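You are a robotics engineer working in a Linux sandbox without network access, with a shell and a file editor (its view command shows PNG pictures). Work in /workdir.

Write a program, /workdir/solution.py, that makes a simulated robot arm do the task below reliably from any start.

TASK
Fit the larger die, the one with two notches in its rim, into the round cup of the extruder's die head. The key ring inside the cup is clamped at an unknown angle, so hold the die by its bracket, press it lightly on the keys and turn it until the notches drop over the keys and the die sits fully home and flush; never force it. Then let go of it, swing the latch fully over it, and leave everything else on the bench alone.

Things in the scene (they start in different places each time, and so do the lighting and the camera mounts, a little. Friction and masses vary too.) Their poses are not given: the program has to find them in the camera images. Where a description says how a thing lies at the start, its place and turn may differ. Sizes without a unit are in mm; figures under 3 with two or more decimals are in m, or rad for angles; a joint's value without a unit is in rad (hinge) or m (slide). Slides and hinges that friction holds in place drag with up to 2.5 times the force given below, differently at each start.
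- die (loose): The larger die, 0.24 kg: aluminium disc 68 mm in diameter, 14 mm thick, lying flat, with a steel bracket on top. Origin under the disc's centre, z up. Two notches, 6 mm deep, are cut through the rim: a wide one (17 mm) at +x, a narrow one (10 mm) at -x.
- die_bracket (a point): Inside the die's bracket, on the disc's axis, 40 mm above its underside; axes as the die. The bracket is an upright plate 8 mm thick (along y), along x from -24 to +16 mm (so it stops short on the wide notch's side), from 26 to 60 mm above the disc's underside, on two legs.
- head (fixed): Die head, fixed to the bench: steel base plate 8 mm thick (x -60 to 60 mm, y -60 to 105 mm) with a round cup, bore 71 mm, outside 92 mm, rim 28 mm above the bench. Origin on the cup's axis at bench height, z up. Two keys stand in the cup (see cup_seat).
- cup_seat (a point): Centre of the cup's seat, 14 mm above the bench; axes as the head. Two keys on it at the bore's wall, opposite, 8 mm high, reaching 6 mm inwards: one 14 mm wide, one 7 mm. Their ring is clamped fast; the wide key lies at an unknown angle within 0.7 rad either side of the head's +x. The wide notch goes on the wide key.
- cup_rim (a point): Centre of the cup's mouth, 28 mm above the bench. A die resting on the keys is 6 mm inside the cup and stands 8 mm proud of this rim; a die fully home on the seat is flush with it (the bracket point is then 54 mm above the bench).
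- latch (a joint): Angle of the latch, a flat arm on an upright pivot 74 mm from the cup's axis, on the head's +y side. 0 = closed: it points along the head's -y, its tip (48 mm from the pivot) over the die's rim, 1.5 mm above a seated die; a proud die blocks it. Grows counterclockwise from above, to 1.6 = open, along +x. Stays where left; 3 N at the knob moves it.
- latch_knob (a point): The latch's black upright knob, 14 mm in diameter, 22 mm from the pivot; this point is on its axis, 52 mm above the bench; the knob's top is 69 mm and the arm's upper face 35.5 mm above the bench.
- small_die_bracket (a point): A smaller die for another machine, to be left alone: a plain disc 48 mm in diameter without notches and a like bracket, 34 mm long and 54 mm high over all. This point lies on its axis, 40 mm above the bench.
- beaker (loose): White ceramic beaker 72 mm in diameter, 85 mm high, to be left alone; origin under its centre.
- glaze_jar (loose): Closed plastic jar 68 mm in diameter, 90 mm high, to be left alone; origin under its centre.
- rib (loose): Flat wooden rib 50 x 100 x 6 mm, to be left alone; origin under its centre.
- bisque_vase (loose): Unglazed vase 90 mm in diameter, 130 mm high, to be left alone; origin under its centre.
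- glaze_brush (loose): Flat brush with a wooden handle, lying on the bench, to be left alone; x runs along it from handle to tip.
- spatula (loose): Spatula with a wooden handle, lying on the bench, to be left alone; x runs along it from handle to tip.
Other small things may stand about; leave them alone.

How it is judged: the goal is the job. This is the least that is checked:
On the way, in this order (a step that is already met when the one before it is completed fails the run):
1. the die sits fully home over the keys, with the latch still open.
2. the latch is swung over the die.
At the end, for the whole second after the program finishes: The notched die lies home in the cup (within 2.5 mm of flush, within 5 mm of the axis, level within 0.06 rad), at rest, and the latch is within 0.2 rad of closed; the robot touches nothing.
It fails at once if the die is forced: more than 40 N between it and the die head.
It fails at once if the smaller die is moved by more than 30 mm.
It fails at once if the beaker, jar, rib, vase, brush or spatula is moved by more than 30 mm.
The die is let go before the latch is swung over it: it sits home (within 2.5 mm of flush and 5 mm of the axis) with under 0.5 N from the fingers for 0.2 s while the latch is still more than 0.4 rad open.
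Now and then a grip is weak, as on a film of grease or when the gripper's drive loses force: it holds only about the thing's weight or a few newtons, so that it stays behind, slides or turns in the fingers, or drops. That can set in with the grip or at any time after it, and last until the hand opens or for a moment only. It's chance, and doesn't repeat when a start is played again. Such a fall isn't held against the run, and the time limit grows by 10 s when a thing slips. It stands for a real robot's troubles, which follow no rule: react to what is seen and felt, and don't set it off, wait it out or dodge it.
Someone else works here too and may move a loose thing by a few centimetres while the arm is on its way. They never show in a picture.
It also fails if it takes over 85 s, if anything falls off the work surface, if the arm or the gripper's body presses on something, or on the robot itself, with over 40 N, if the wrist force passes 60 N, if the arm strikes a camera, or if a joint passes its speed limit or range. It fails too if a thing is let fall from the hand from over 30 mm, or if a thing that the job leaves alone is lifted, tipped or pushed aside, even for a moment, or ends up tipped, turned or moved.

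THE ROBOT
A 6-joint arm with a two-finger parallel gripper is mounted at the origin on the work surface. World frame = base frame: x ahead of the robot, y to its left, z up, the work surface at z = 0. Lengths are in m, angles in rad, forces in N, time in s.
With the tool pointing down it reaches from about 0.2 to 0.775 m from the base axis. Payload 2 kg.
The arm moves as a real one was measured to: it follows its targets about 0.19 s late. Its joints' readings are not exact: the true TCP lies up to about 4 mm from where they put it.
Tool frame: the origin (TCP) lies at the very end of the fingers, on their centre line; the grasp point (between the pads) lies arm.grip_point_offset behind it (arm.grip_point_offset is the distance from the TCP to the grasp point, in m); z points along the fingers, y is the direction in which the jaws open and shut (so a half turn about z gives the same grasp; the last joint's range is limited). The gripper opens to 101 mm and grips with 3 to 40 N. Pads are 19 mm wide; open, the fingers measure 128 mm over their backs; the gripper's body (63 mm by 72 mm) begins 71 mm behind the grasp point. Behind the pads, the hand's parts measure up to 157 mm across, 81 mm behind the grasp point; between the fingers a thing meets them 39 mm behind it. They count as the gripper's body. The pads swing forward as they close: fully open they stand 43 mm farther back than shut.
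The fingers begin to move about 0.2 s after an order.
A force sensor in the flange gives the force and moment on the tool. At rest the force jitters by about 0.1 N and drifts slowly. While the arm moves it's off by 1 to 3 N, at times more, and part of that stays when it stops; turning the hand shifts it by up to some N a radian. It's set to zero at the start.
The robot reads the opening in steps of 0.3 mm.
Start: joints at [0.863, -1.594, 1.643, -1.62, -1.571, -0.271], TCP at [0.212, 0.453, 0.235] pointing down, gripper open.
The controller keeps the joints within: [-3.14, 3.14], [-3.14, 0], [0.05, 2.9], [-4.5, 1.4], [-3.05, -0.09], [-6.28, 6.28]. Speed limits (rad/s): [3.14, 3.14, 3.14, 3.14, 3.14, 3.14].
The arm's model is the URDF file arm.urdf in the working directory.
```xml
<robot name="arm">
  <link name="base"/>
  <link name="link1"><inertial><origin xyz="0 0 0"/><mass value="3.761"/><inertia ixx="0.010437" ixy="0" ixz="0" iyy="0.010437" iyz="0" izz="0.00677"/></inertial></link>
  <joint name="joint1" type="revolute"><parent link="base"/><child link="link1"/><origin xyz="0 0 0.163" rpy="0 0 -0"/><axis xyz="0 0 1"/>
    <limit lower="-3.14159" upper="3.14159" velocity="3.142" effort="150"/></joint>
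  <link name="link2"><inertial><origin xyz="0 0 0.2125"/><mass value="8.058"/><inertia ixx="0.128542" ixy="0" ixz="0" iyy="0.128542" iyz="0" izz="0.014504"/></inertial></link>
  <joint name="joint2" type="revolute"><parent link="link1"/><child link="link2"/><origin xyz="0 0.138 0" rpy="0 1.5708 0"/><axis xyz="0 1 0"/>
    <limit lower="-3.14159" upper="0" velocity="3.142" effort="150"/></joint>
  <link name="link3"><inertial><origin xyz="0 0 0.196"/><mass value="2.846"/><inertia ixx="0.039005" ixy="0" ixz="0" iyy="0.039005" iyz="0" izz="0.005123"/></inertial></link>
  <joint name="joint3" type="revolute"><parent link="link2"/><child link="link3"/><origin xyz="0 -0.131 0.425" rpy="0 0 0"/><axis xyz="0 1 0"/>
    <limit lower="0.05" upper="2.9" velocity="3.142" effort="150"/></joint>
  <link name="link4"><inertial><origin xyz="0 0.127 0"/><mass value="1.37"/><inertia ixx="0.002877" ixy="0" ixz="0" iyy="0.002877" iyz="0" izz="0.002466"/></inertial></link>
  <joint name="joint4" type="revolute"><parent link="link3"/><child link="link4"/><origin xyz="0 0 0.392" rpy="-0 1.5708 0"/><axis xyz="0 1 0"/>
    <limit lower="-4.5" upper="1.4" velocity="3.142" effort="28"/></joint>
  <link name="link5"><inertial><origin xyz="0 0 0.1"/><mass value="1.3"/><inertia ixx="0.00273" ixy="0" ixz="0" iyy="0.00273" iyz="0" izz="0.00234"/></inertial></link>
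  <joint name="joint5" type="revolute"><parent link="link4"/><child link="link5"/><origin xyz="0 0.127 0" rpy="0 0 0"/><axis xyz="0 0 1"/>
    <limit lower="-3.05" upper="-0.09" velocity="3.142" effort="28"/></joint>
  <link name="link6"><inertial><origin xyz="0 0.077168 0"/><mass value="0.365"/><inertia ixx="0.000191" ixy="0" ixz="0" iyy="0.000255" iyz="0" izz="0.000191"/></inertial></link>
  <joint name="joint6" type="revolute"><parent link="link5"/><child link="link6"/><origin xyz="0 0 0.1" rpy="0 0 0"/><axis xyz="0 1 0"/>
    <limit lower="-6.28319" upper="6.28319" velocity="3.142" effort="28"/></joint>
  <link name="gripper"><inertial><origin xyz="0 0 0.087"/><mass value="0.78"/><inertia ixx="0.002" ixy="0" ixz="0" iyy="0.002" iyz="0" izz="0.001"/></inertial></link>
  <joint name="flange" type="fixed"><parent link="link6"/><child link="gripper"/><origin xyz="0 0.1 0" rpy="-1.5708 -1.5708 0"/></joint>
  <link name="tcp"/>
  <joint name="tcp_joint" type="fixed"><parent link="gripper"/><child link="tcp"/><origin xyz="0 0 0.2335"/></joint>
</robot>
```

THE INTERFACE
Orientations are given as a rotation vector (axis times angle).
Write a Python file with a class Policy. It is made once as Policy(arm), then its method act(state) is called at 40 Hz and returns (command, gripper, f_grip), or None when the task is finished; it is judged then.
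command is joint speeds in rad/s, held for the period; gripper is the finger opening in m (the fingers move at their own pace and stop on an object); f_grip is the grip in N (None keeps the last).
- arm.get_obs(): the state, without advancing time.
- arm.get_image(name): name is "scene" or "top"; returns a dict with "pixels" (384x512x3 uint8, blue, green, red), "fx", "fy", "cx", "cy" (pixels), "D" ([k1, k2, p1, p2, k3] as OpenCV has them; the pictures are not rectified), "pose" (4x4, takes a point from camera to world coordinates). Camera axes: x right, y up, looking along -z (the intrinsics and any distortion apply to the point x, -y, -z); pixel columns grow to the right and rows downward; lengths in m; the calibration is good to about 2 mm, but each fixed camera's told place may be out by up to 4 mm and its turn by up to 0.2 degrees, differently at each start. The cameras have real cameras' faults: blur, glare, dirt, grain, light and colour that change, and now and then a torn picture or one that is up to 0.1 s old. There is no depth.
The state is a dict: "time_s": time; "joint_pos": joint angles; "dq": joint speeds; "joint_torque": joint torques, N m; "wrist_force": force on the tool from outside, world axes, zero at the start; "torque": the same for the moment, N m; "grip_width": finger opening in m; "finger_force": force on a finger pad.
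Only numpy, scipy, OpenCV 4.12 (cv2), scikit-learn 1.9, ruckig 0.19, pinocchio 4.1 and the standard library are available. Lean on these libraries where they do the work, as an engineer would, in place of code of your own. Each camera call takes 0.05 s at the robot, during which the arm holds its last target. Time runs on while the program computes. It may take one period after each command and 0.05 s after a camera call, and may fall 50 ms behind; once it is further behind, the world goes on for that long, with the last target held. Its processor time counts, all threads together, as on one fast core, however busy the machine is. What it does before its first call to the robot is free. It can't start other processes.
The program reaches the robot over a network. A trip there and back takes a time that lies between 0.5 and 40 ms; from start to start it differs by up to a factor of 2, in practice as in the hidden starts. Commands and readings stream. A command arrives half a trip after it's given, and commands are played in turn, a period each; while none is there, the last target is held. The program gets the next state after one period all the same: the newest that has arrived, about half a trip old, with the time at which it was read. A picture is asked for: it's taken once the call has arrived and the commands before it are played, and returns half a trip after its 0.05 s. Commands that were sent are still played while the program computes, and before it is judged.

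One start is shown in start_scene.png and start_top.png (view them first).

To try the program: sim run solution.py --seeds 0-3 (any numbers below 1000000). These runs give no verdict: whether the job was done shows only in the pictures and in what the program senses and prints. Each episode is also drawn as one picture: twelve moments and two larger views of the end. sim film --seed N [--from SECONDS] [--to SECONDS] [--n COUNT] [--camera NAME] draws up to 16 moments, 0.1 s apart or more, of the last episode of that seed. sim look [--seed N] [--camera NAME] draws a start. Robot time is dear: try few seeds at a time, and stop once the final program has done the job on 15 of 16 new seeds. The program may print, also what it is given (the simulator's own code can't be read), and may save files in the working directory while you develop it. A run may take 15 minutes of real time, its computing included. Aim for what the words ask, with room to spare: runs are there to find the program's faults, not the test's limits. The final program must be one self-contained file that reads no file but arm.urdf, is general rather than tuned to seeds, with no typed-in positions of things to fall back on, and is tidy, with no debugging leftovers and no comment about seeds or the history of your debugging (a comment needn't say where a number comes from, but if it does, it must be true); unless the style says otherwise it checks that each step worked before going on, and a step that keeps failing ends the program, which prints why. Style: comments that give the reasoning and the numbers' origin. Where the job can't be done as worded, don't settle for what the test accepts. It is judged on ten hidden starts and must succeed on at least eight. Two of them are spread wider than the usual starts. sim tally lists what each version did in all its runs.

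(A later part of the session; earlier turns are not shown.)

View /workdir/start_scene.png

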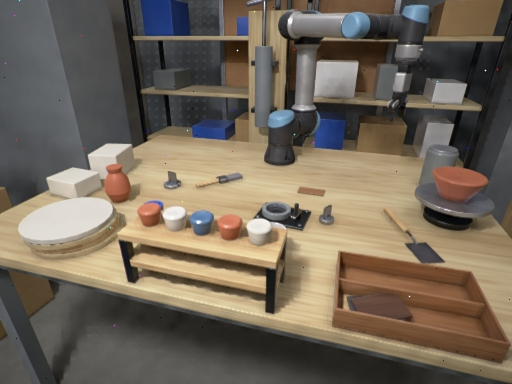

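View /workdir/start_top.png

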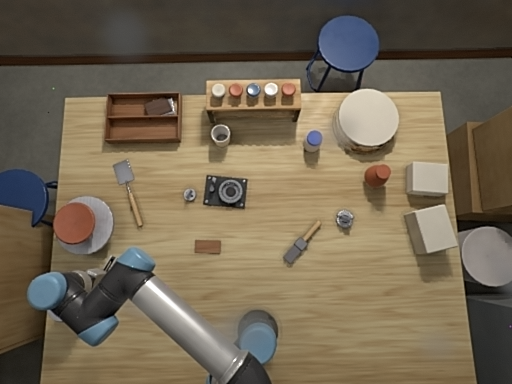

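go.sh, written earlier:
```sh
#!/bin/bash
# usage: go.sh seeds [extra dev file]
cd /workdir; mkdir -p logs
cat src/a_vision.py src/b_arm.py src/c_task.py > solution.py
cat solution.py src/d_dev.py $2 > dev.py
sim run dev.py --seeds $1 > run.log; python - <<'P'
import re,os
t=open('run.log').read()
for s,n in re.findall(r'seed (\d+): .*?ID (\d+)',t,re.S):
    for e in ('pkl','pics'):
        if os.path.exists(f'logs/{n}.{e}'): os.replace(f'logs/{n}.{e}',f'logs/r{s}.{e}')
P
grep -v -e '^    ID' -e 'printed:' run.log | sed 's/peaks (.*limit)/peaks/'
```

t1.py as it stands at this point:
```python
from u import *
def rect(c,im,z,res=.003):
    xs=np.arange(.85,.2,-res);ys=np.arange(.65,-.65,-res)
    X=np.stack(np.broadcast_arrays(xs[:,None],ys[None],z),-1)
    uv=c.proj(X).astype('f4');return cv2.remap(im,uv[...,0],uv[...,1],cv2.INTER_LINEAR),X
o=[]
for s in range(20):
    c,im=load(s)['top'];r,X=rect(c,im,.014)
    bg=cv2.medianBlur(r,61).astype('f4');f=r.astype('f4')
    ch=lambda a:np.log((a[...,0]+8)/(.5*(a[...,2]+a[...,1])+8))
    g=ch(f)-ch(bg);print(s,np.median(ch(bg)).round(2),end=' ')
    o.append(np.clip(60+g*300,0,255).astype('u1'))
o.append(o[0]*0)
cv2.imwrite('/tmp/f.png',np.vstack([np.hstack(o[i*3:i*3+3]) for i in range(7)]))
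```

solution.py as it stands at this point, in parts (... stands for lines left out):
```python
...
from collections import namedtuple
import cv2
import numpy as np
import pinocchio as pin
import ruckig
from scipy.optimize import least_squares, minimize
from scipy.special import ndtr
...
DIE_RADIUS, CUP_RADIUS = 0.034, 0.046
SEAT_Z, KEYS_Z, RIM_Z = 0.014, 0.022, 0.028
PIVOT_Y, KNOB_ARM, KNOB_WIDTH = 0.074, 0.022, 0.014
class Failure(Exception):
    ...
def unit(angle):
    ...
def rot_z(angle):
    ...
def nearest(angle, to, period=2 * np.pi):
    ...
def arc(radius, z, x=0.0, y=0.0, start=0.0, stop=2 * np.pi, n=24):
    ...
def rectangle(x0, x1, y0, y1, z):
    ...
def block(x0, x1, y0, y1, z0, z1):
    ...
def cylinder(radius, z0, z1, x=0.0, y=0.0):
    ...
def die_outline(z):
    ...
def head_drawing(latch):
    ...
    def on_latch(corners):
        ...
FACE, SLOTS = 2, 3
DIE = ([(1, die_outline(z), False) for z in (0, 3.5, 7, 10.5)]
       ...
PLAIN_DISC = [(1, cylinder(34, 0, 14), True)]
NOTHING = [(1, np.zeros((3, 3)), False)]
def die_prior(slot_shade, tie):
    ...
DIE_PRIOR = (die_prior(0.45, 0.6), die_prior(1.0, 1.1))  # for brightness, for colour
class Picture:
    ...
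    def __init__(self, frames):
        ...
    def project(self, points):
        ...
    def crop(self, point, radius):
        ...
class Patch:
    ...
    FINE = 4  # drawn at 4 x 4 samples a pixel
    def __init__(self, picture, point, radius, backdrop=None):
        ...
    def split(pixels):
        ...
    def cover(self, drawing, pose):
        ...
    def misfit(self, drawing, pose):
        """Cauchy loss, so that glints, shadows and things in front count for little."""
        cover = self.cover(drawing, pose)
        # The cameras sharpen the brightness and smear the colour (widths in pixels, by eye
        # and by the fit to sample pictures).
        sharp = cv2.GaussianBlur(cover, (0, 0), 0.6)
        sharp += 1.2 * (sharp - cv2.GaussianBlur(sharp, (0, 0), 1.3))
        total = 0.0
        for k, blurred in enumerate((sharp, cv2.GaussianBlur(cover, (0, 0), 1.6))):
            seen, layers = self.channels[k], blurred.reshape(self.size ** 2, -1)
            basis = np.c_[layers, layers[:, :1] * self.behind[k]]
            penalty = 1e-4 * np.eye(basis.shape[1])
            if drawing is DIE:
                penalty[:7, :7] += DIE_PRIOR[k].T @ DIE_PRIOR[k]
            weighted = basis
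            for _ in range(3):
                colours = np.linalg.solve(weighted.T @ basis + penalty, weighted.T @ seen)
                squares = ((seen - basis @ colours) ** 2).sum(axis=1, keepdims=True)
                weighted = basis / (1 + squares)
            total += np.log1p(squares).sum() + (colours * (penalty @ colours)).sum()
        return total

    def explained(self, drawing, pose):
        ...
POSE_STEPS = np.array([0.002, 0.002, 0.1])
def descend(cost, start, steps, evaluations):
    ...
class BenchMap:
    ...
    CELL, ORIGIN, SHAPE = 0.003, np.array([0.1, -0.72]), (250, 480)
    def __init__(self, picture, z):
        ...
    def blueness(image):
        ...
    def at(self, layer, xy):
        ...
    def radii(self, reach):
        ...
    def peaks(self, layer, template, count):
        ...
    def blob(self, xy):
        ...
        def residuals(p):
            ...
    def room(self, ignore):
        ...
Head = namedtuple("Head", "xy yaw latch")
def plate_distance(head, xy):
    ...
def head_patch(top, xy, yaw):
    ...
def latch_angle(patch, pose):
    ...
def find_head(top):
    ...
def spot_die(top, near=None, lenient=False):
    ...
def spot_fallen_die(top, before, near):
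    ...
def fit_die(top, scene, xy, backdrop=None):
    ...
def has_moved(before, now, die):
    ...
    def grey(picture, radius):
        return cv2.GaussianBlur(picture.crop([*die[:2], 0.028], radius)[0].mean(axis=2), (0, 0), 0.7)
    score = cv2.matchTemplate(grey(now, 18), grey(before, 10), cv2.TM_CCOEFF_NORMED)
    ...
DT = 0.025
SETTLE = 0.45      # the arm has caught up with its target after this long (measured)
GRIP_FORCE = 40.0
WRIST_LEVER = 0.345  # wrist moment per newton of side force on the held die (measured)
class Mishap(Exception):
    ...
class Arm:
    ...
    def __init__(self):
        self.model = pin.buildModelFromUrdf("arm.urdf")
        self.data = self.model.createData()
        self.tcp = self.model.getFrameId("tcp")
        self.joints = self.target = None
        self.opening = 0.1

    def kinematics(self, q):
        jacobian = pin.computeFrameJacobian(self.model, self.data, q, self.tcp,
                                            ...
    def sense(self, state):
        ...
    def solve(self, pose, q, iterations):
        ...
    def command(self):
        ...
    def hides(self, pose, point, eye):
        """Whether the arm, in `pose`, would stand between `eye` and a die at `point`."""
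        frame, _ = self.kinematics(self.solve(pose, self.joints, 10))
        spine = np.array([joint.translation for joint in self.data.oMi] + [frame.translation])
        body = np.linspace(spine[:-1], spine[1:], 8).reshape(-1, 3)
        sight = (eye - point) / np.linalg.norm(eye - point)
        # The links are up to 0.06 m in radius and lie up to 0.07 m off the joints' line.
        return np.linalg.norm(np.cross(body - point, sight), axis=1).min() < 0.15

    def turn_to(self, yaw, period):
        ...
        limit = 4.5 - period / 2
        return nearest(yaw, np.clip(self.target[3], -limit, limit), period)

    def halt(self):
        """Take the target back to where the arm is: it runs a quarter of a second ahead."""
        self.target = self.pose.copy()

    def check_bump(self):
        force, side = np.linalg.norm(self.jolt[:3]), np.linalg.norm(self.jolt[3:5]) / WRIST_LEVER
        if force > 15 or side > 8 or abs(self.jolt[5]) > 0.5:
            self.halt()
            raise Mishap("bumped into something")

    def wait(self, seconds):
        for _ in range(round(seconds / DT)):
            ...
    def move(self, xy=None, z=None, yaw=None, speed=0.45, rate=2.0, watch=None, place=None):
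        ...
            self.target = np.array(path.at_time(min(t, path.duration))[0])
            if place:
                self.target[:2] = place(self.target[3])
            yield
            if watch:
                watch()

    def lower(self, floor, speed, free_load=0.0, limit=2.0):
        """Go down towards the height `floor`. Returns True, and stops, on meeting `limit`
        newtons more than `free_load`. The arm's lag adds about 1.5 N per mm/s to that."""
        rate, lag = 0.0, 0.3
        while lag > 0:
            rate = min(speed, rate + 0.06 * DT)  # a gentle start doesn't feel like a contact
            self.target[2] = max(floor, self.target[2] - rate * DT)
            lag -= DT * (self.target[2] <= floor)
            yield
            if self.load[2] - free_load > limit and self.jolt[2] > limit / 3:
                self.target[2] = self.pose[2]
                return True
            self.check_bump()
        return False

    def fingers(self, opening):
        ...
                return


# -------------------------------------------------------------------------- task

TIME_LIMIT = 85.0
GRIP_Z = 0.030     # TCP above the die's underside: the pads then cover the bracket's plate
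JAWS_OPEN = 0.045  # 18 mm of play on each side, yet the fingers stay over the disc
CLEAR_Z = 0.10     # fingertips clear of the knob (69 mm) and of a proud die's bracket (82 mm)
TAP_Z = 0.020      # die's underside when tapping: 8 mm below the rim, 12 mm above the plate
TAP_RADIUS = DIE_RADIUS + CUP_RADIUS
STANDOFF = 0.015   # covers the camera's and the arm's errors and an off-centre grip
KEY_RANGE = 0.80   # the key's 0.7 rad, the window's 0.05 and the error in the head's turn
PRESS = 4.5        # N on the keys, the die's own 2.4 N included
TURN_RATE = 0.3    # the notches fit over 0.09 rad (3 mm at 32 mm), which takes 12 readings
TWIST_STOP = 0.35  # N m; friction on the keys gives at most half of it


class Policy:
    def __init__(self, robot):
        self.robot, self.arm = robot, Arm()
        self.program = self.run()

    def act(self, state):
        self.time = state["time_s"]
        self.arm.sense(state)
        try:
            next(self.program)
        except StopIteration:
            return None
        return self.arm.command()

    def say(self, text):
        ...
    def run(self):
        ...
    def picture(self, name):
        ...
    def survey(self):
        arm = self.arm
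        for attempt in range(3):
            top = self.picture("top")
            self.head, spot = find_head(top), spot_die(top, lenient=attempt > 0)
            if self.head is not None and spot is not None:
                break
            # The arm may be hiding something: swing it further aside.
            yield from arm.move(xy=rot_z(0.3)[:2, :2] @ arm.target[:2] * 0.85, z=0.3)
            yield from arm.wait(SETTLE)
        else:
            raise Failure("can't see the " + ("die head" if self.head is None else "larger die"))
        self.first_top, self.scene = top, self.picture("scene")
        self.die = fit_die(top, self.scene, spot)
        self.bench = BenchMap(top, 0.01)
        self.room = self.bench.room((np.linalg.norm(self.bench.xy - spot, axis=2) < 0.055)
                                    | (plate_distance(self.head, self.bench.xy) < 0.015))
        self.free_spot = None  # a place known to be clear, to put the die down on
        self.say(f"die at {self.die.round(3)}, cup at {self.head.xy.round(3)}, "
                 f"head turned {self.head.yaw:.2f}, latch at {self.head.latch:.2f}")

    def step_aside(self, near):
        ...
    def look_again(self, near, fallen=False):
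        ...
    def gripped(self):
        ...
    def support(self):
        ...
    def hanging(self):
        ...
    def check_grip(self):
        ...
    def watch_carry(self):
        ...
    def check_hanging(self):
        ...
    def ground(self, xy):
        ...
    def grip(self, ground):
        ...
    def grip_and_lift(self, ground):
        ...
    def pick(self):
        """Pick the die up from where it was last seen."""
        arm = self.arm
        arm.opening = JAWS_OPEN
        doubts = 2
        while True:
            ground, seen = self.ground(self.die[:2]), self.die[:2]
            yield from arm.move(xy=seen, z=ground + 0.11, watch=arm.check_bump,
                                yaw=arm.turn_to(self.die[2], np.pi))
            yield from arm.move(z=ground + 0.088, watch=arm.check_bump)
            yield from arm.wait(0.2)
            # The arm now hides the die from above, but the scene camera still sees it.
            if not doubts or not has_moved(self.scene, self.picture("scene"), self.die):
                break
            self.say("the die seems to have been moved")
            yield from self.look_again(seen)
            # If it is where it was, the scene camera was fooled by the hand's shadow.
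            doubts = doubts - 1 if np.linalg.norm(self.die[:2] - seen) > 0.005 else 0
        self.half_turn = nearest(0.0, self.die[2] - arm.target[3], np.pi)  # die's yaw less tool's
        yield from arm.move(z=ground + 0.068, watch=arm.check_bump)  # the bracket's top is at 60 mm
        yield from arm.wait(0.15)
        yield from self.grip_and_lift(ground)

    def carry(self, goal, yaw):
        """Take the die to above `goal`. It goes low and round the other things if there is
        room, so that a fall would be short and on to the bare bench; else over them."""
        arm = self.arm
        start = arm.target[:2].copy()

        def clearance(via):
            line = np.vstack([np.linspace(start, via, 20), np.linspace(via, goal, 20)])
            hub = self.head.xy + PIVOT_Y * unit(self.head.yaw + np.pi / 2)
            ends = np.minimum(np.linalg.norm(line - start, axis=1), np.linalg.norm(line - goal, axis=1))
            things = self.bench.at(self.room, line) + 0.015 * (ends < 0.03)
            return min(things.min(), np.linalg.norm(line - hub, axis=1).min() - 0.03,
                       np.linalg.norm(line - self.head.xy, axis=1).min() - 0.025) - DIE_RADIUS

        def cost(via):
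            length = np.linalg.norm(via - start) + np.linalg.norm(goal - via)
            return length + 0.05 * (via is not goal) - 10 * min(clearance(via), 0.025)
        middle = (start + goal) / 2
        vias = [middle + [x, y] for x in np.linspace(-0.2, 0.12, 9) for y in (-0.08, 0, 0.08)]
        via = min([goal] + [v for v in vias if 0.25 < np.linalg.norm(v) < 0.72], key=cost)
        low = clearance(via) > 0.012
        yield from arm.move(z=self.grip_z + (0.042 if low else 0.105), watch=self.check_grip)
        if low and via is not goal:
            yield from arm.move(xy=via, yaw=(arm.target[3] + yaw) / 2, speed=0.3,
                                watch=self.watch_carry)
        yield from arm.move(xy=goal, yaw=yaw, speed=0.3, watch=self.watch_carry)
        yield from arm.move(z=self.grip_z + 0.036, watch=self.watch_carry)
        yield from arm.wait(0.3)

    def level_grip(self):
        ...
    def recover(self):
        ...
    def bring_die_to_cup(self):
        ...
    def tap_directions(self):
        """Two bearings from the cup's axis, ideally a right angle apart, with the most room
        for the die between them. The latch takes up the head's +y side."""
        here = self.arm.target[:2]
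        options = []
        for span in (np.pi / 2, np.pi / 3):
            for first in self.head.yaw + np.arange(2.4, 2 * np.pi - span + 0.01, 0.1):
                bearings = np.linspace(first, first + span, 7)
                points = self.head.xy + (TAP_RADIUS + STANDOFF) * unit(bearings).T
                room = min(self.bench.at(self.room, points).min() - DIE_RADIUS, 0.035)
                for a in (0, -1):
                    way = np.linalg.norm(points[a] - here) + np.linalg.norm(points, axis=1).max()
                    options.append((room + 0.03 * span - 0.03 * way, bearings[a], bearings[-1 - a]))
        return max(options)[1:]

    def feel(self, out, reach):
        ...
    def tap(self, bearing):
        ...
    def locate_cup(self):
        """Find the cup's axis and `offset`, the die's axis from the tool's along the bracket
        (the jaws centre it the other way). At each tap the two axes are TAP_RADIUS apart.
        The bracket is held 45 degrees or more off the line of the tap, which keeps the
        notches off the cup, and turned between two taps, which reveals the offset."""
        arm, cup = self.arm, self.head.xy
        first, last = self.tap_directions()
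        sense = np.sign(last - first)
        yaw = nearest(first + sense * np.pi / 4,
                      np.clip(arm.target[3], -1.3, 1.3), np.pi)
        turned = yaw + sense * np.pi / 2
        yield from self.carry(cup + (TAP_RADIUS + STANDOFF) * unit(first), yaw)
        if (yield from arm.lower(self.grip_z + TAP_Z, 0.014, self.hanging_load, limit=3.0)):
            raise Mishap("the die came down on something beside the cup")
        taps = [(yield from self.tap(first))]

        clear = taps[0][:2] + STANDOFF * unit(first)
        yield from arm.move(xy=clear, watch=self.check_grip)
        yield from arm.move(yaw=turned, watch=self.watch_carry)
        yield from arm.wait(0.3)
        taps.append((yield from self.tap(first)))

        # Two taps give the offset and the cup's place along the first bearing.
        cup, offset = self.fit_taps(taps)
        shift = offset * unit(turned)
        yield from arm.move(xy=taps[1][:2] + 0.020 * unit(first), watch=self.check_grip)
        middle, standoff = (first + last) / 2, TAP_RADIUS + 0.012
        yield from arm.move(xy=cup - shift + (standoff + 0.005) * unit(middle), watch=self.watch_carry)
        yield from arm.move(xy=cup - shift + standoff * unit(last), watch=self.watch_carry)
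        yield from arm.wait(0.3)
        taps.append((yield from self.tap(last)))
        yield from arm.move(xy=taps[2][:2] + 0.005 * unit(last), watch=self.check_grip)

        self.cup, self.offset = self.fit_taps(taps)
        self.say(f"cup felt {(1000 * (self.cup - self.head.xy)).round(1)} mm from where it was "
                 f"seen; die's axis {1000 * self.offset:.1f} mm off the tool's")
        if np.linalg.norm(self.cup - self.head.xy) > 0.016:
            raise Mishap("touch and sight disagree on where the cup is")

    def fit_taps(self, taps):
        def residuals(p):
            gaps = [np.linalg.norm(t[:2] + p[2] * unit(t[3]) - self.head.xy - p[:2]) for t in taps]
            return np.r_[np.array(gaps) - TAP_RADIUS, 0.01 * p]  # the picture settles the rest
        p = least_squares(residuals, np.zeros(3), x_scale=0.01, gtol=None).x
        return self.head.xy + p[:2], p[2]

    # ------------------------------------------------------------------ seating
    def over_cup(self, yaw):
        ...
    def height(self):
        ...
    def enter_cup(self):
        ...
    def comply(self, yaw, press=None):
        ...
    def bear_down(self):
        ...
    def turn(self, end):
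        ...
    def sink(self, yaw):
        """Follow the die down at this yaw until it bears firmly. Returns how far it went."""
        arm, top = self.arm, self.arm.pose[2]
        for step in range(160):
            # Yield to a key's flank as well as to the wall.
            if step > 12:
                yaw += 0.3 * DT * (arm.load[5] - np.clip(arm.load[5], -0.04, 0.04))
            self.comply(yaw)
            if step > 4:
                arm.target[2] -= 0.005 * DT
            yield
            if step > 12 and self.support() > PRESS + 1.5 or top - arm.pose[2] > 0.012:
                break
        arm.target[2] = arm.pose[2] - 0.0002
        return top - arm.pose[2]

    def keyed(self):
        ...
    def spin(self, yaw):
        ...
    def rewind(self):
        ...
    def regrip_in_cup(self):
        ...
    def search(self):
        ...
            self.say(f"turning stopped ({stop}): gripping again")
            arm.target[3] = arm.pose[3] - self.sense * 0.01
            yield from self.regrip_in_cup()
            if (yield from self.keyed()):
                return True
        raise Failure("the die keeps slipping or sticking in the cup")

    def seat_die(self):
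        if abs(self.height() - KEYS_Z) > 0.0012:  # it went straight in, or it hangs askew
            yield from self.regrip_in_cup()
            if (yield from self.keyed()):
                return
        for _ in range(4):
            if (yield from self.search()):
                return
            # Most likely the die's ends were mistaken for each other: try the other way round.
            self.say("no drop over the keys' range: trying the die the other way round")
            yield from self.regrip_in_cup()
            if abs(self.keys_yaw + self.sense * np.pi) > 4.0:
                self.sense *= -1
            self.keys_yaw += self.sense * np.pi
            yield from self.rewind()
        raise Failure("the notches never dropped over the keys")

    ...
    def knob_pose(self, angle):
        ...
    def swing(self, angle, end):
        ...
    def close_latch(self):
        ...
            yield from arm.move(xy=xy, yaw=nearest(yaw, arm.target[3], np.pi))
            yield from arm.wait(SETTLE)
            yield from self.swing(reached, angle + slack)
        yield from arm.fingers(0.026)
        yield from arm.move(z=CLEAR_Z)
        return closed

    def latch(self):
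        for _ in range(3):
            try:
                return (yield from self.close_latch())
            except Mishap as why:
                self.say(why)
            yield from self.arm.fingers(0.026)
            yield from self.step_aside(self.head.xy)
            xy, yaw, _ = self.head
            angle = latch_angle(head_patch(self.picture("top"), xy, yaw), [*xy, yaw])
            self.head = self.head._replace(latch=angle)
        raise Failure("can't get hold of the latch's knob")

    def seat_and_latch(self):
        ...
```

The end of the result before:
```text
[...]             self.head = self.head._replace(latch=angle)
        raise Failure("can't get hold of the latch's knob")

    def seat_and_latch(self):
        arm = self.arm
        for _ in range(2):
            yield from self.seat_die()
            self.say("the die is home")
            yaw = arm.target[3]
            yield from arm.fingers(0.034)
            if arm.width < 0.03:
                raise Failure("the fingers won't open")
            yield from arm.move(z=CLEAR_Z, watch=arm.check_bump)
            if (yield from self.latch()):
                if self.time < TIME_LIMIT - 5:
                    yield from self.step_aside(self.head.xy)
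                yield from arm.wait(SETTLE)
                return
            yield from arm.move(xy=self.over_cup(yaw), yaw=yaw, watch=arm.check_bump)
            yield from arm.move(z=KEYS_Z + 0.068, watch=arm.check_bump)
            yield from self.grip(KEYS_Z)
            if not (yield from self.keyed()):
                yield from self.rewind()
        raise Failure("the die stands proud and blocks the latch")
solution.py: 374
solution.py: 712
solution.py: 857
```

```bash
cd /workdir; python - <<'E'
def sub(fn,pairs):
    t=open(fn).read()
    for a,b in pairs:
        assert a in t,a
        t=t.replace(a,b)
    open(fn,'w').write(t)
sub('src/a_vision.py',[('''        return cv2.GaussianBlur(picture.crop([*die[:2], 0.028], radius)[0].mean(axis=2), (0, 0), 0.7)
''','''        pixels, _ = picture.crop([*die[:2], 0.028], radius)
        return cv2.GaussianBlur(pixels.mean(axis=2), (0, 0), 0.7)
    # Ten pixels each way just hold the die. Unmoved, it matches well, and best, within a
    # pixel of the middle of the scores.
'''),('''(widths in pixels, by eye
        # and by the fit to sample pictures).''','''(widths in pixels, chosen
        # by the fit to sample pictures).''')])
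sub('src/b_arm.py',[("about 1.5 N per mm/s to that.","about 1.2 N per mm/s (measured)."),
("# The links are up to 0.06 m in radius and lie up to 0.07 m off the joints' line.","# The margin allows for the links' thickness, their offsets and the die's own size."),
("    def check_bump(self):\n","    def check_bump(self):\n        \"\"\"Stop on a jolt well above what the hand's own inertia gives.\"\"\"\n"),
('''    def lower(self, floor, speed, free_load=0.0, limit=2.0):
        """Go down towards the height `floor`. Returns True, and stops, on meeting `limit`
        newtons more than `free_load`. The arm's lag adds about 1.2 N per mm/s (measured)."""''','''    def lower(self, floor, speed, free_load=0.0, limit=2.0):
        """Go down towards the height `floor`. Returns True, and stops, on meeting `limit`
        newtons more than `free_load`. With the arm's lag the force peaks at about 1.2 N
        per mm/s of speed (measured), so 20 mm/s is the most that is safe."""'''),
("        self.opening = 0.1\n","        self.opening = 0.1\n        self.pose = self.width = self.squeeze = None\n        self.load = self.wrist = self.wrist_mean = self.jolt = None\n")])
sub('src/c_task.py',[("JAWS_OPEN = 0.045  # 18 mm","JAWS_OPEN = 0.040  # 16 mm"),
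("# N m; friction on the keys gives at most half of it","# N m; friction and the hand's inertia give up to 0.2 in a turn (measured)"),
("        self.program = self.run()\n",'''        self.program = self.run()
        self.time = 0.0
        self.head = self.die = None            # as seen by the cameras
        self.first_top = self.scene = None     # pictures to compare later ones with
        self.bench = self.room = None          # map of the free space on the bench
        self.free_spot = None                  # a place known to be clear, to put the die down
        self.half_turn = 0.0                   # the held die's yaw less the tool's
        self.grip_z = self.hanging_load = 0.0  # TCP above its underside; load when it hangs free
        self.cup, self.offset = None, 0.0      # as felt: see locate_cup
        self.keys_yaw, self.sense = 0.0, 1     # middle of the keys' range; way of the search
'''),
("        self.free_spot = None  # a place known to be clear, to put the die down on\n",""),
("np.pi)  # die's yaw less tool's","np.pi)"),
("        doubts = 2\n","        doubts = 2  # how many more times the scene camera may send the hand away\n"),
('''            line = np.vstack([np.linspace(start, via, 20), np.linspace(via, goal, 20)])
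            hub = self.head.xy + PIVOT_Y * unit(self.head.yaw + np.pi / 2)
            ends = np.minimum(np.linalg.norm(line - start, axis=1), np.linalg.norm(line - goal, axis=1))
''','''            """The die's least gap to other things, to the latch's knob (within 30 mm of its
            pivot) and to the cup's middle. The ends of the way are known to have room."""
            line = np.vstack([np.linspace(start, via, 20), np.linspace(via, goal, 20)])
            hub = self.head.xy + PIVOT_Y * unit(self.head.yaw + np.pi / 2)
            ends = np.linalg.norm(line[:, None] - [start, goal], axis=2).min(axis=1)
'''),
("        def cost(via):\n","        def cost(via):\n            \"\"\"Length, plus a little for the stop at a corner, less much for a gap up to 25 mm.\"\"\"\n"),
("        low = clearance(via) > 0.012\n","        low = clearance(via) > 0.012\n        # Low still clears the cup's rim and all flat things; high clears the jar (90 mm).\n"),
("The latch takes up the head's +y side.\"\"\"","The latch takes up the head's +y side, to 2.4 rad. Among\n        those with room enough (35 mm), a short way and a short reach decide.\"\"\""),
('''        yaw = nearest(first + sense * np.pi / 4,
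                      np.clip(arm.target[3], -1.3, 1.3), np.pi)
''','''        # Kept near zero, so that the last joint has range left for the turns to come.
        yaw = nearest(first + sense * np.pi / 4, np.clip(arm.target[3], -1.3, 1.3), np.pi)
'''),
('''        middle, standoff = (first + last) / 2, TAP_RADIUS + 0.012
        yield from arm.move(xy=cup - shift + (standoff + 0.005) * unit(middle), watch=self.watch_carry)
        yield from arm.move(xy=cup - shift + standoff * unit(last), watch=self.watch_carry)
''','''        # Round the cup in two chords, far enough out for them not to cut it.
        for bearing, gap in (((first + last) / 2, 0.017), (last, 0.012)):
            yield from arm.move(xy=cup - shift + (TAP_RADIUS + gap) * unit(bearing),
                                watch=self.watch_carry)
'''),
("    def fit_taps(self, taps):\n","    def fit_taps(self, taps):\n        \"\"\"The cup's axis and the die's offset that explain the taps.\"\"\"\n"),
("            # Yield to a key's flank as well as to the wall.\n","            # Once the turn has died down (0.3 s), yield to a key's flank as well as to the wall.\n"),
("if step > 12 and self.support() > PRESS + 1.5 or top - arm.pose[2] > 0.012:","if (step > 12 and self.support() > PRESS + 1.5) or top - arm.pose[2] > 0.012:"),
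("            if abs(self.keys_yaw + self.sense * np.pi) > 4.0:\n","            if abs(self.keys_yaw + self.sense * np.pi) > 4.0:  # the last joint's range\n"),
("    def seat_die(self):\n","    def seat_die(self):\n        \"\"\"From the die standing in the cup to the die home, still held.\"\"\"\n"),
("    def latch(self):\n","    def latch(self):\n        \"\"\"As close_latch, but if the knob is missed, look for it again and retry.\"\"\"\n"),
])
E
cat src/a_vision.py src/b_arm.py src/c_task.py > solution.py; awk 'length>101{print FNR}' solution.py; python -c "import solution"; sim run solution.py --seeds 200-207 | tee fin1.log | grep -v -e printed: -e drawn | sed 's/peaks (.*limit)/peaks/'
```

```text
seed 200: ran (44.58 s, 0.44 s of it while the program computed)
  peaks: {'wrist_N': 11.66, 'joint_speed': 0.63}
      0.0 s  die at [0.395 0.414 4.569], cup at [0.549 0.081], head turned -0.18, latch at 1.30
     20.5 s  cup felt [2.4 3.1] mm from where it was seen; die's axis 2.5 mm off the tool's
     24.6 s  die set down 22.0 mm above the bench
     30.7 s  the die dropped 7.7 mm
     30.7 s  the die is home
     39.5 s  the latch is closed to -0.01 rad
     43.2 s  done: the die is home and latched
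seed 201: ran (44.83 s, 0.42 s of it while the program computed)
  peaks: {'wrist_N': 9.22, 'joint_speed': 0.84}
      0.0 s  die at [0.508 0.214 5.476], cup at [ 0.608 -0.067], head turned 0.06, latch at 1.30
     20.9 s  cup felt [-1.4 -1.2] mm from where it was seen; die's axis 0.3 mm off the tool's
     25.1 s  die set down 22.0 mm above the bench
     30.9 s  the die dropped 7.7 mm
     30.9 s  the die is home
     39.8 s  the latch is closed to -0.01 rad
     43.5 s  done: the die is home and latched
seed 202: ran (43.33 s, 0.5 s of it while the program computed)
  peaks: {'wrist_N': 9.16, 'joint_speed': 0.63}
      0.0 s  die at [0.38  0.342 4.615], cup at [ 0.554 -0.081], head turned 0.12, latch at 1.25
     20.6 s  cup felt [-2.8  1.2] mm from where it was seen; die's axis 0.1 mm off the tool's
     24.8 s  die set down 21.9 mm above the bench
     29.6 s  the die dropped 7.8 mm
     29.6 s  the die is home
     38.3 s  the latch is closed to -0.02 rad
     42.0 s  done: the die is home and latched
seed 203: ran (49.68 s, 0.65 s of it while the program computed)
  peaks: {'wrist_N': 12.46, 'joint_speed': 0.63}; upsets: ['die was moved 23 mm at 2.7 s']
      0.0 s  die at [ 0.555 -0.224  3.276], cup at [0.662 0.045], head turned -0.16, latch at 1.45
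      3.7 s  the die seems to have been moved
      6.4 s  die now at [ 0.544 -0.204  3.346]
     25.4 s  cup felt [-1.  -6.4] mm from where it was seen; die's axis -3.2 mm off the tool's
     29.7 s  die set down 22.1 mm above the bench
     35.5 s  the die dropped 7.7 mm
     35.5 s  the die is home
     44.5 s  the latch is closed to -0.01 rad
     48.4 s  done: the die is home and latched
seed 204: ran (52.18 s, 0.63 s of it while the program computed)
  peaks: {'wrist_N': 10.3, 'joint_speed': 0.63}
      0.0 s  die at [0.543 0.235 2.99 ], cup at [ 0.563 -0.027], head turned -0.16, latch at 1.20
      8.2 s  the die has left the fingers
     12.0 s  die now at [0.543 0.233 2.897]
     31.5 s  cup felt [-3.7  3.2] mm from where it was seen; die's axis -4.9 mm off the tool's
     35.7 s  die set down 22.2 mm above the bench
     38.4 s  the die dropped 8.0 mm
     38.4 s  the die is home
     47.0 s  the latch is closed to -0.01 rad
     50.9 s  done: the die is home and latched
seed 205: ran (49.99 s, 0.72 s of it while the program computed)
  peaks: {'wrist_N': 9.27, 'joint_speed': 0.65}; upsets: ['die was moved 21 mm at 1.7 s']
      0.0 s  die at [ 0.455  0.428 -0.054], cup at [ 0.456 -0.008], head turned -0.18, latch at 1.15
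      2.7 s  the die seems to have been moved
      5.7 s  die now at [ 0.452  0.406 -0.009]
     26.1 s  cup felt [-1.8 -2.5] mm from where it was seen; die's axis -1.2 mm off the tool's
     30.4 s  die set down 22.0 mm above the bench
     36.3 s  the die dropped 7.8 mm
     36.3 s  the die is home
     44.9 s  the latch is closed to -0.02 rad
     48.7 s  done: the die is home and latched
seed 206: ran (56.91 s, 0.85 s of it while the program computed)
  peaks: {'wrist_N': 8.9, 'joint_speed': 0.63}; upsets: ['die was moved 22 mm at 1.9 s']
      0.0 s  die at [0.55  0.305 3.061], cup at [0.57  0.043], head turned -0.11, latch at 1.15
      2.9 s  the die seems to have been moved
      5.8 s  die now at [0.543 0.326 3.127]
      8.2 s  the die seems to have been moved
     11.2 s  die now at [0.543 0.326 3.117]
     31.1 s  cup felt [-0.9 -0.9] mm from where it was seen; die's axis -1.5 mm off the tool's
     35.3 s  die set down 22.0 mm above the bench
     42.8 s  the die dropped 7.8 mm
     42.8 s  the die is home
     51.7 s  the latch is closed to -0.02 rad
     55.6 s  done: the die is home and latched
seed 207: ran (47.73 s, 0.59 s of it while the program computed)
  peaks: {'wrist_N': 9.16, 'joint_speed': 0.63}; upsets: ['die was moved 16 mm at 2.3 s']
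      0.0 s  die at [ 0.483 -0.23   6.195], cup at [0.463 0.105], head turned 0.05, latch at 1.30
      3.6 s  the die seems to have been moved
      6.3 s  die now at [ 0.499 -0.228  6.126]
     25.4 s  cup felt [ 2.9 -0.2] mm from where it was seen; die's axis 2.0 mm off the tool's
     29.7 s  die set down 22.0 mm above the bench
     33.8 s  the die dropped 7.8 mm
     33.8 s  the die is home
     42.8 s  the latch is closed to -0.02 rad
     46.4 s  done: the die is home and latched
8 run
```

```bash
cd /workdir; sim run solution.py --seeds 208-215 | tee fin2.log | grep -v -e printed: -e drawn -e 'die at' -e 'die is home$' | sed 's/peaks (.*limit)/peaks/'
python - <<'E'
import re,cv2,numpy as np
t=open('fin1.log').read()+open('fin2.log').read();o=[]
for s,f in re.findall(r'seed (\d+) drawn, picture: (\S+)',t):
    im=cv2.imread(f)[675:,:600];x,y=map(float,re.search(r'seed %s: .*?cup at \[\s*(\S+)\s+(\S+)\s*\]'%s,t,re.S).groups())
    u,v=int(300-y*300),int(225-(x-.545)*295)
    c=cv2.resize(im[v-45:v+45,u-55:u+45],None,fx=3.5,fy=3.5,interpolation=cv2.INTER_CUBIC);cv2.putText(c,s,(4,18),0,.6,(0,0,255),2);o.append(c)
cv2.imwrite('/tmp/f.png',np.vstack([np.hstack(o[i:i+4]) for i in range(0,16,4)]))
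E
```

View /tmp/f.png

```text
seed 208: ran (48.09 s, 0.47 s of it while the program computed)
  peaks: {'wrist_N': 10.44, 'joint_speed': 0.63}
     21.8 s  cup felt [0.3 2.4] mm from where it was seen; die's axis 0.7 mm off the tool's
     26.1 s  die set down 22.0 mm above the bench
     33.8 s  the die dropped 7.8 mm
     43.0 s  the latch is closed to -0.02 rad
     46.8 s  done: the die is home and latched
seed 209: ran (46.18 s, 0.45 s of it while the program computed)
  peaks: {'wrist_N': 7.03, 'joint_speed': 0.63}
     21.2 s  cup felt [-0.8  5.6] mm from where it was seen; die's axis 4.6 mm off the tool's
     25.5 s  die set down 22.1 mm above the bench
     32.1 s  the die dropped 7.8 mm
     41.0 s  the latch is closed to -0.02 rad
     44.9 s  done: the die is home and latched
seed 210: ran (48.38 s, 0.74 s of it while the program computed)
  peaks: {'wrist_N': 8.68, 'joint_speed': 0.73}; upsets: ['die was moved 23 mm at 3.0 s']
      4.1 s  the die seems to have been moved
      7.0 s  die now at [ 0.559 -0.412  3.918]
     27.0 s  cup felt [-0.4  8. ] mm from where it was seen; die's axis 5.0 mm off the tool's
     31.6 s  die set down 22.0 mm above the bench
     34.4 s  the die dropped 7.9 mm
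     43.4 s  the latch is closed to -0.02 rad
     47.0 s  done: the die is home and latched
seed 211: ran (52.85 s, 0.73 s of it while the program computed)
  peaks: {'wrist_N': 11.82, 'joint_speed': 0.63}; upsets: ['die was moved 22 mm at 3.0 s']
      4.1 s  the die seems to have been moved
      7.0 s  die now at [ 0.562 -0.347  3.485]
     27.9 s  cup felt [4.6 3.1] mm from where it was seen; die's axis 4.6 mm off the tool's
     32.2 s  die set down 22.1 mm above the bench
     38.7 s  the die dropped 7.8 mm
     47.8 s  the latch is closed to -0.01 rad
     51.5 s  done: the die is home and latched
seed 212: ran (61.38 s, 0.42 s of it while the program computed)
  peaks: {'wrist_N': 8.41, 'joint_speed': 0.66}
      8.4 s  the die stayed behind: gripping again
     11.5 s  the die stayed behind: gripping again
     27.4 s  cup felt [-3.   2.5] mm from where it was seen; die's axis 4.9 mm off the tool's
     31.7 s  die set down 22.0 mm above the bench
     38.4 s  no drop over the keys' range: trying the die the other way round
     47.8 s  the die dropped 7.8 mm
     56.4 s  the latch is closed to -0.02 rad
     60.1 s  done: the die is home and latched
seed 213: ran (44.29 s, 0.46 s of it while the program computed)
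  peaks: {'wrist_N': 12.4, 'joint_speed': 0.63}
     21.1 s  cup felt [ 3.9 -2.9] mm from where it was seen; die's axis -7.6 mm off the tool's
     25.3 s  die set down 22.1 mm above the bench
     30.4 s  the die dropped 7.8 mm
     39.2 s  the latch is closed to -0.01 rad
     43.0 s  done: the die is home and latched
seed 214: ran (51.16 s, 0.6 s of it while the program computed)
  peaks: {'wrist_N': 9.28, 'joint_speed': 0.63}; upsets: ['die was moved 24 mm at 1.9 s']
      3.0 s  the die seems to have been moved
      6.1 s  die now at [ 0.633  0.288 -0.065]
     27.1 s  cup felt [1.6 2.6] mm from where it was seen; die's axis 1.4 mm off the tool's
     31.4 s  die set down 22.1 mm above the bench
     37.0 s  the die dropped 7.8 mm
     46.0 s  the latch is closed to -0.02 rad
     49.8 s  done: the die is home and latched
seed 215: ran (50.33 s, 0.72 s of it while the program computed)
  peaks: {'wrist_N': 9.06, 'joint_speed': 0.67}; upsets: ['die was moved 25 mm at 1.8 s']
      3.0 s  the die seems to have been moved
      6.0 s  die now at [0.532 0.352 2.231]
     26.6 s  cup felt [ 0.2 -1.2] mm from where it was seen; die's axis -1.5 mm off the tool's
     30.9 s  die set down 22.0 mm above the bench
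     36.5 s  the die dropped 7.8 mm
     45.2 s  the latch is closed to -0.02 rad
     49.0 s  done: the die is home and latched
8 run
```

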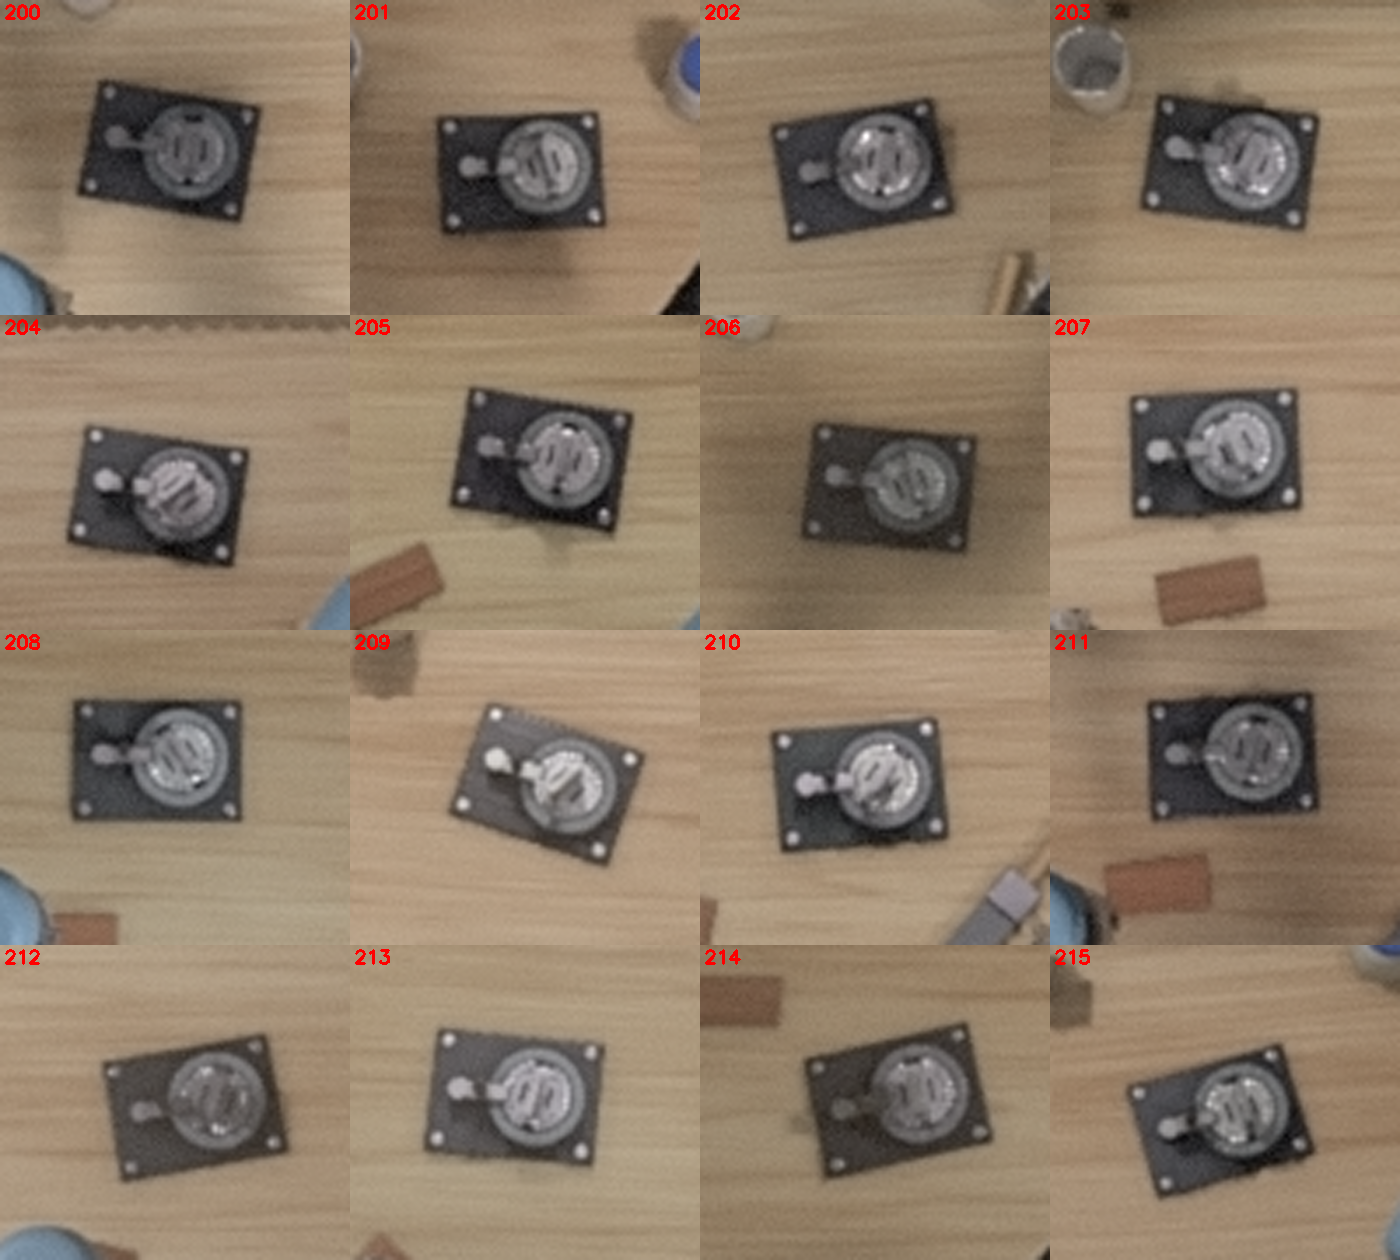

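```bash
cd /workdir; python - <<'E'
import re,cv2,numpy as np
t=open('fin1.log').read()+open('fin2.log').read();o=[]
for s,f in re.findall(r'seed (\d+) drawn, picture: (\S+)',t):
    im=cv2.imread(f);a=im[:225,:300].astype('f4');b=im[450:675,900:].astype('f4')
    d=np.abs(cv2.GaussianBlur(a-b*a.mean()/b.mean(),(0,0),.8)).max(2)
    v=(a*.6);v[d>22]=(0,0,255);c=cv2.resize(v[60:170,20:290].astype('u1'),None,fx=1.85,fy=1.85);cv2.putText(c,s,(4,18),0,.6,(0,255,255),2);o.append(c)
o+=[o[0]*0]*2
cv2.imwrite('/tmp/f.png',np.vstack([np.hstack(o[i:i+3]) for i in range(0,18,3)]))
E
sim tally | tail -25; grep -n -i -E 'seed|debug|open\(' solution.py; mkdir -p dev_files; mv cap.py ex1.py f1.py f2.py t?.py tv.py u.py v.py p1.py p2.py pl.py dev.py go.sh plan.txt *.log data logs src dev_files/; rm -rf __pycache__; ls
```

View /tmp/f.png

```text
version 1, cap.py: 4 runs, on seeds 0-3; peak wrist force 0 N, highest fall 0 mm, largest shift of a thing to be left alone 0 mm
version 2, cap.py: 16 runs, on seeds 4-19; peak wrist force 0 N, highest fall 0 mm, largest shift of a thing to be left alone 0 mm
version 3, ex1.py: 1 runs, on seeds 0; peak wrist force 62 N, highest fall 0 mm, largest shift of a thing to be left alone 0 mm
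version 4, ex1.py: 1 runs, on seeds 0; peak wrist force 12 N, highest fall 0 mm, largest shift of a thing to be left alone 0 mm
version 5, dev.py: 5 runs, on seeds 0-4; peak wrist force 24 N, highest fall 0 mm, largest shift of a thing to be left alone 0 mm
version 6, dev.py: 1 runs, on seeds 1; peak wrist force 9 N, highest fall 0 mm, largest shift of a thing to be left alone 0 mm
version 7, dev.py: 4 runs, on seeds 5-8; peak wrist force 23 N, highest fall 30 mm, largest shift of a thing to be left alone 0 mm
version 8, cap.py: 40 runs, on seeds 20-59; peak wrist force 0 N, highest fall 0 mm, largest shift of a thing to be left alone 0 mm
version 9, dev.py: 8 runs, on seeds 100-107; peak wrist force 22 N, highest fall 0 mm, largest shift of a thing to be left alone 0 mm
version 10, dev.py: 4 runs, on seeds 9-12; peak wrist force 29 N, highest fall 12 mm, largest shift of a thing to be left alone 0 mm
version 11, dev.py: 4 runs, on seeds 12-15; peak wrist force 24 N, highest fall 13 mm, largest shift of a thing to be left alone 0 mm
version 12, solution.py as it stands: 16 runs, on seeds 200-215; peak wrist force 12 N, highest fall 0 mm, largest shift of a thing to be left alone 0 mm
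arm.urdf
dev_files
pics
solution.py
start_scene.png
start_top.png
mv: cannot stat 'tv.py': No such file or directory
```

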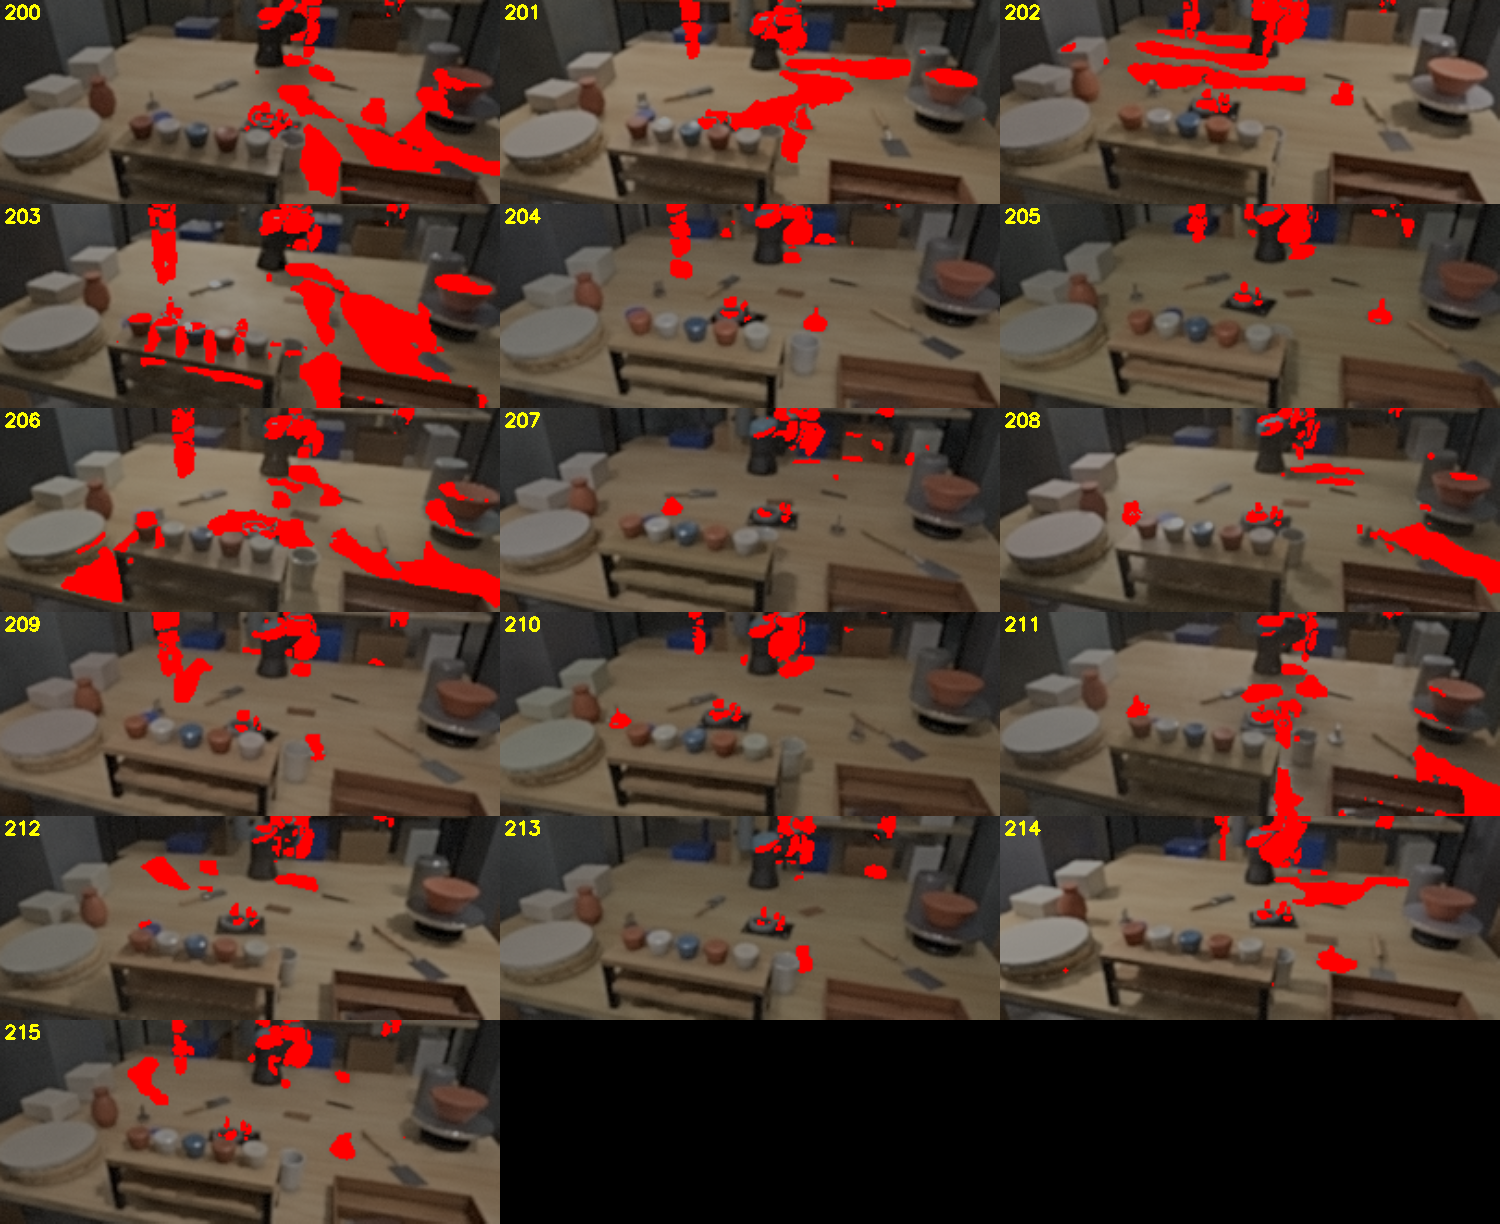

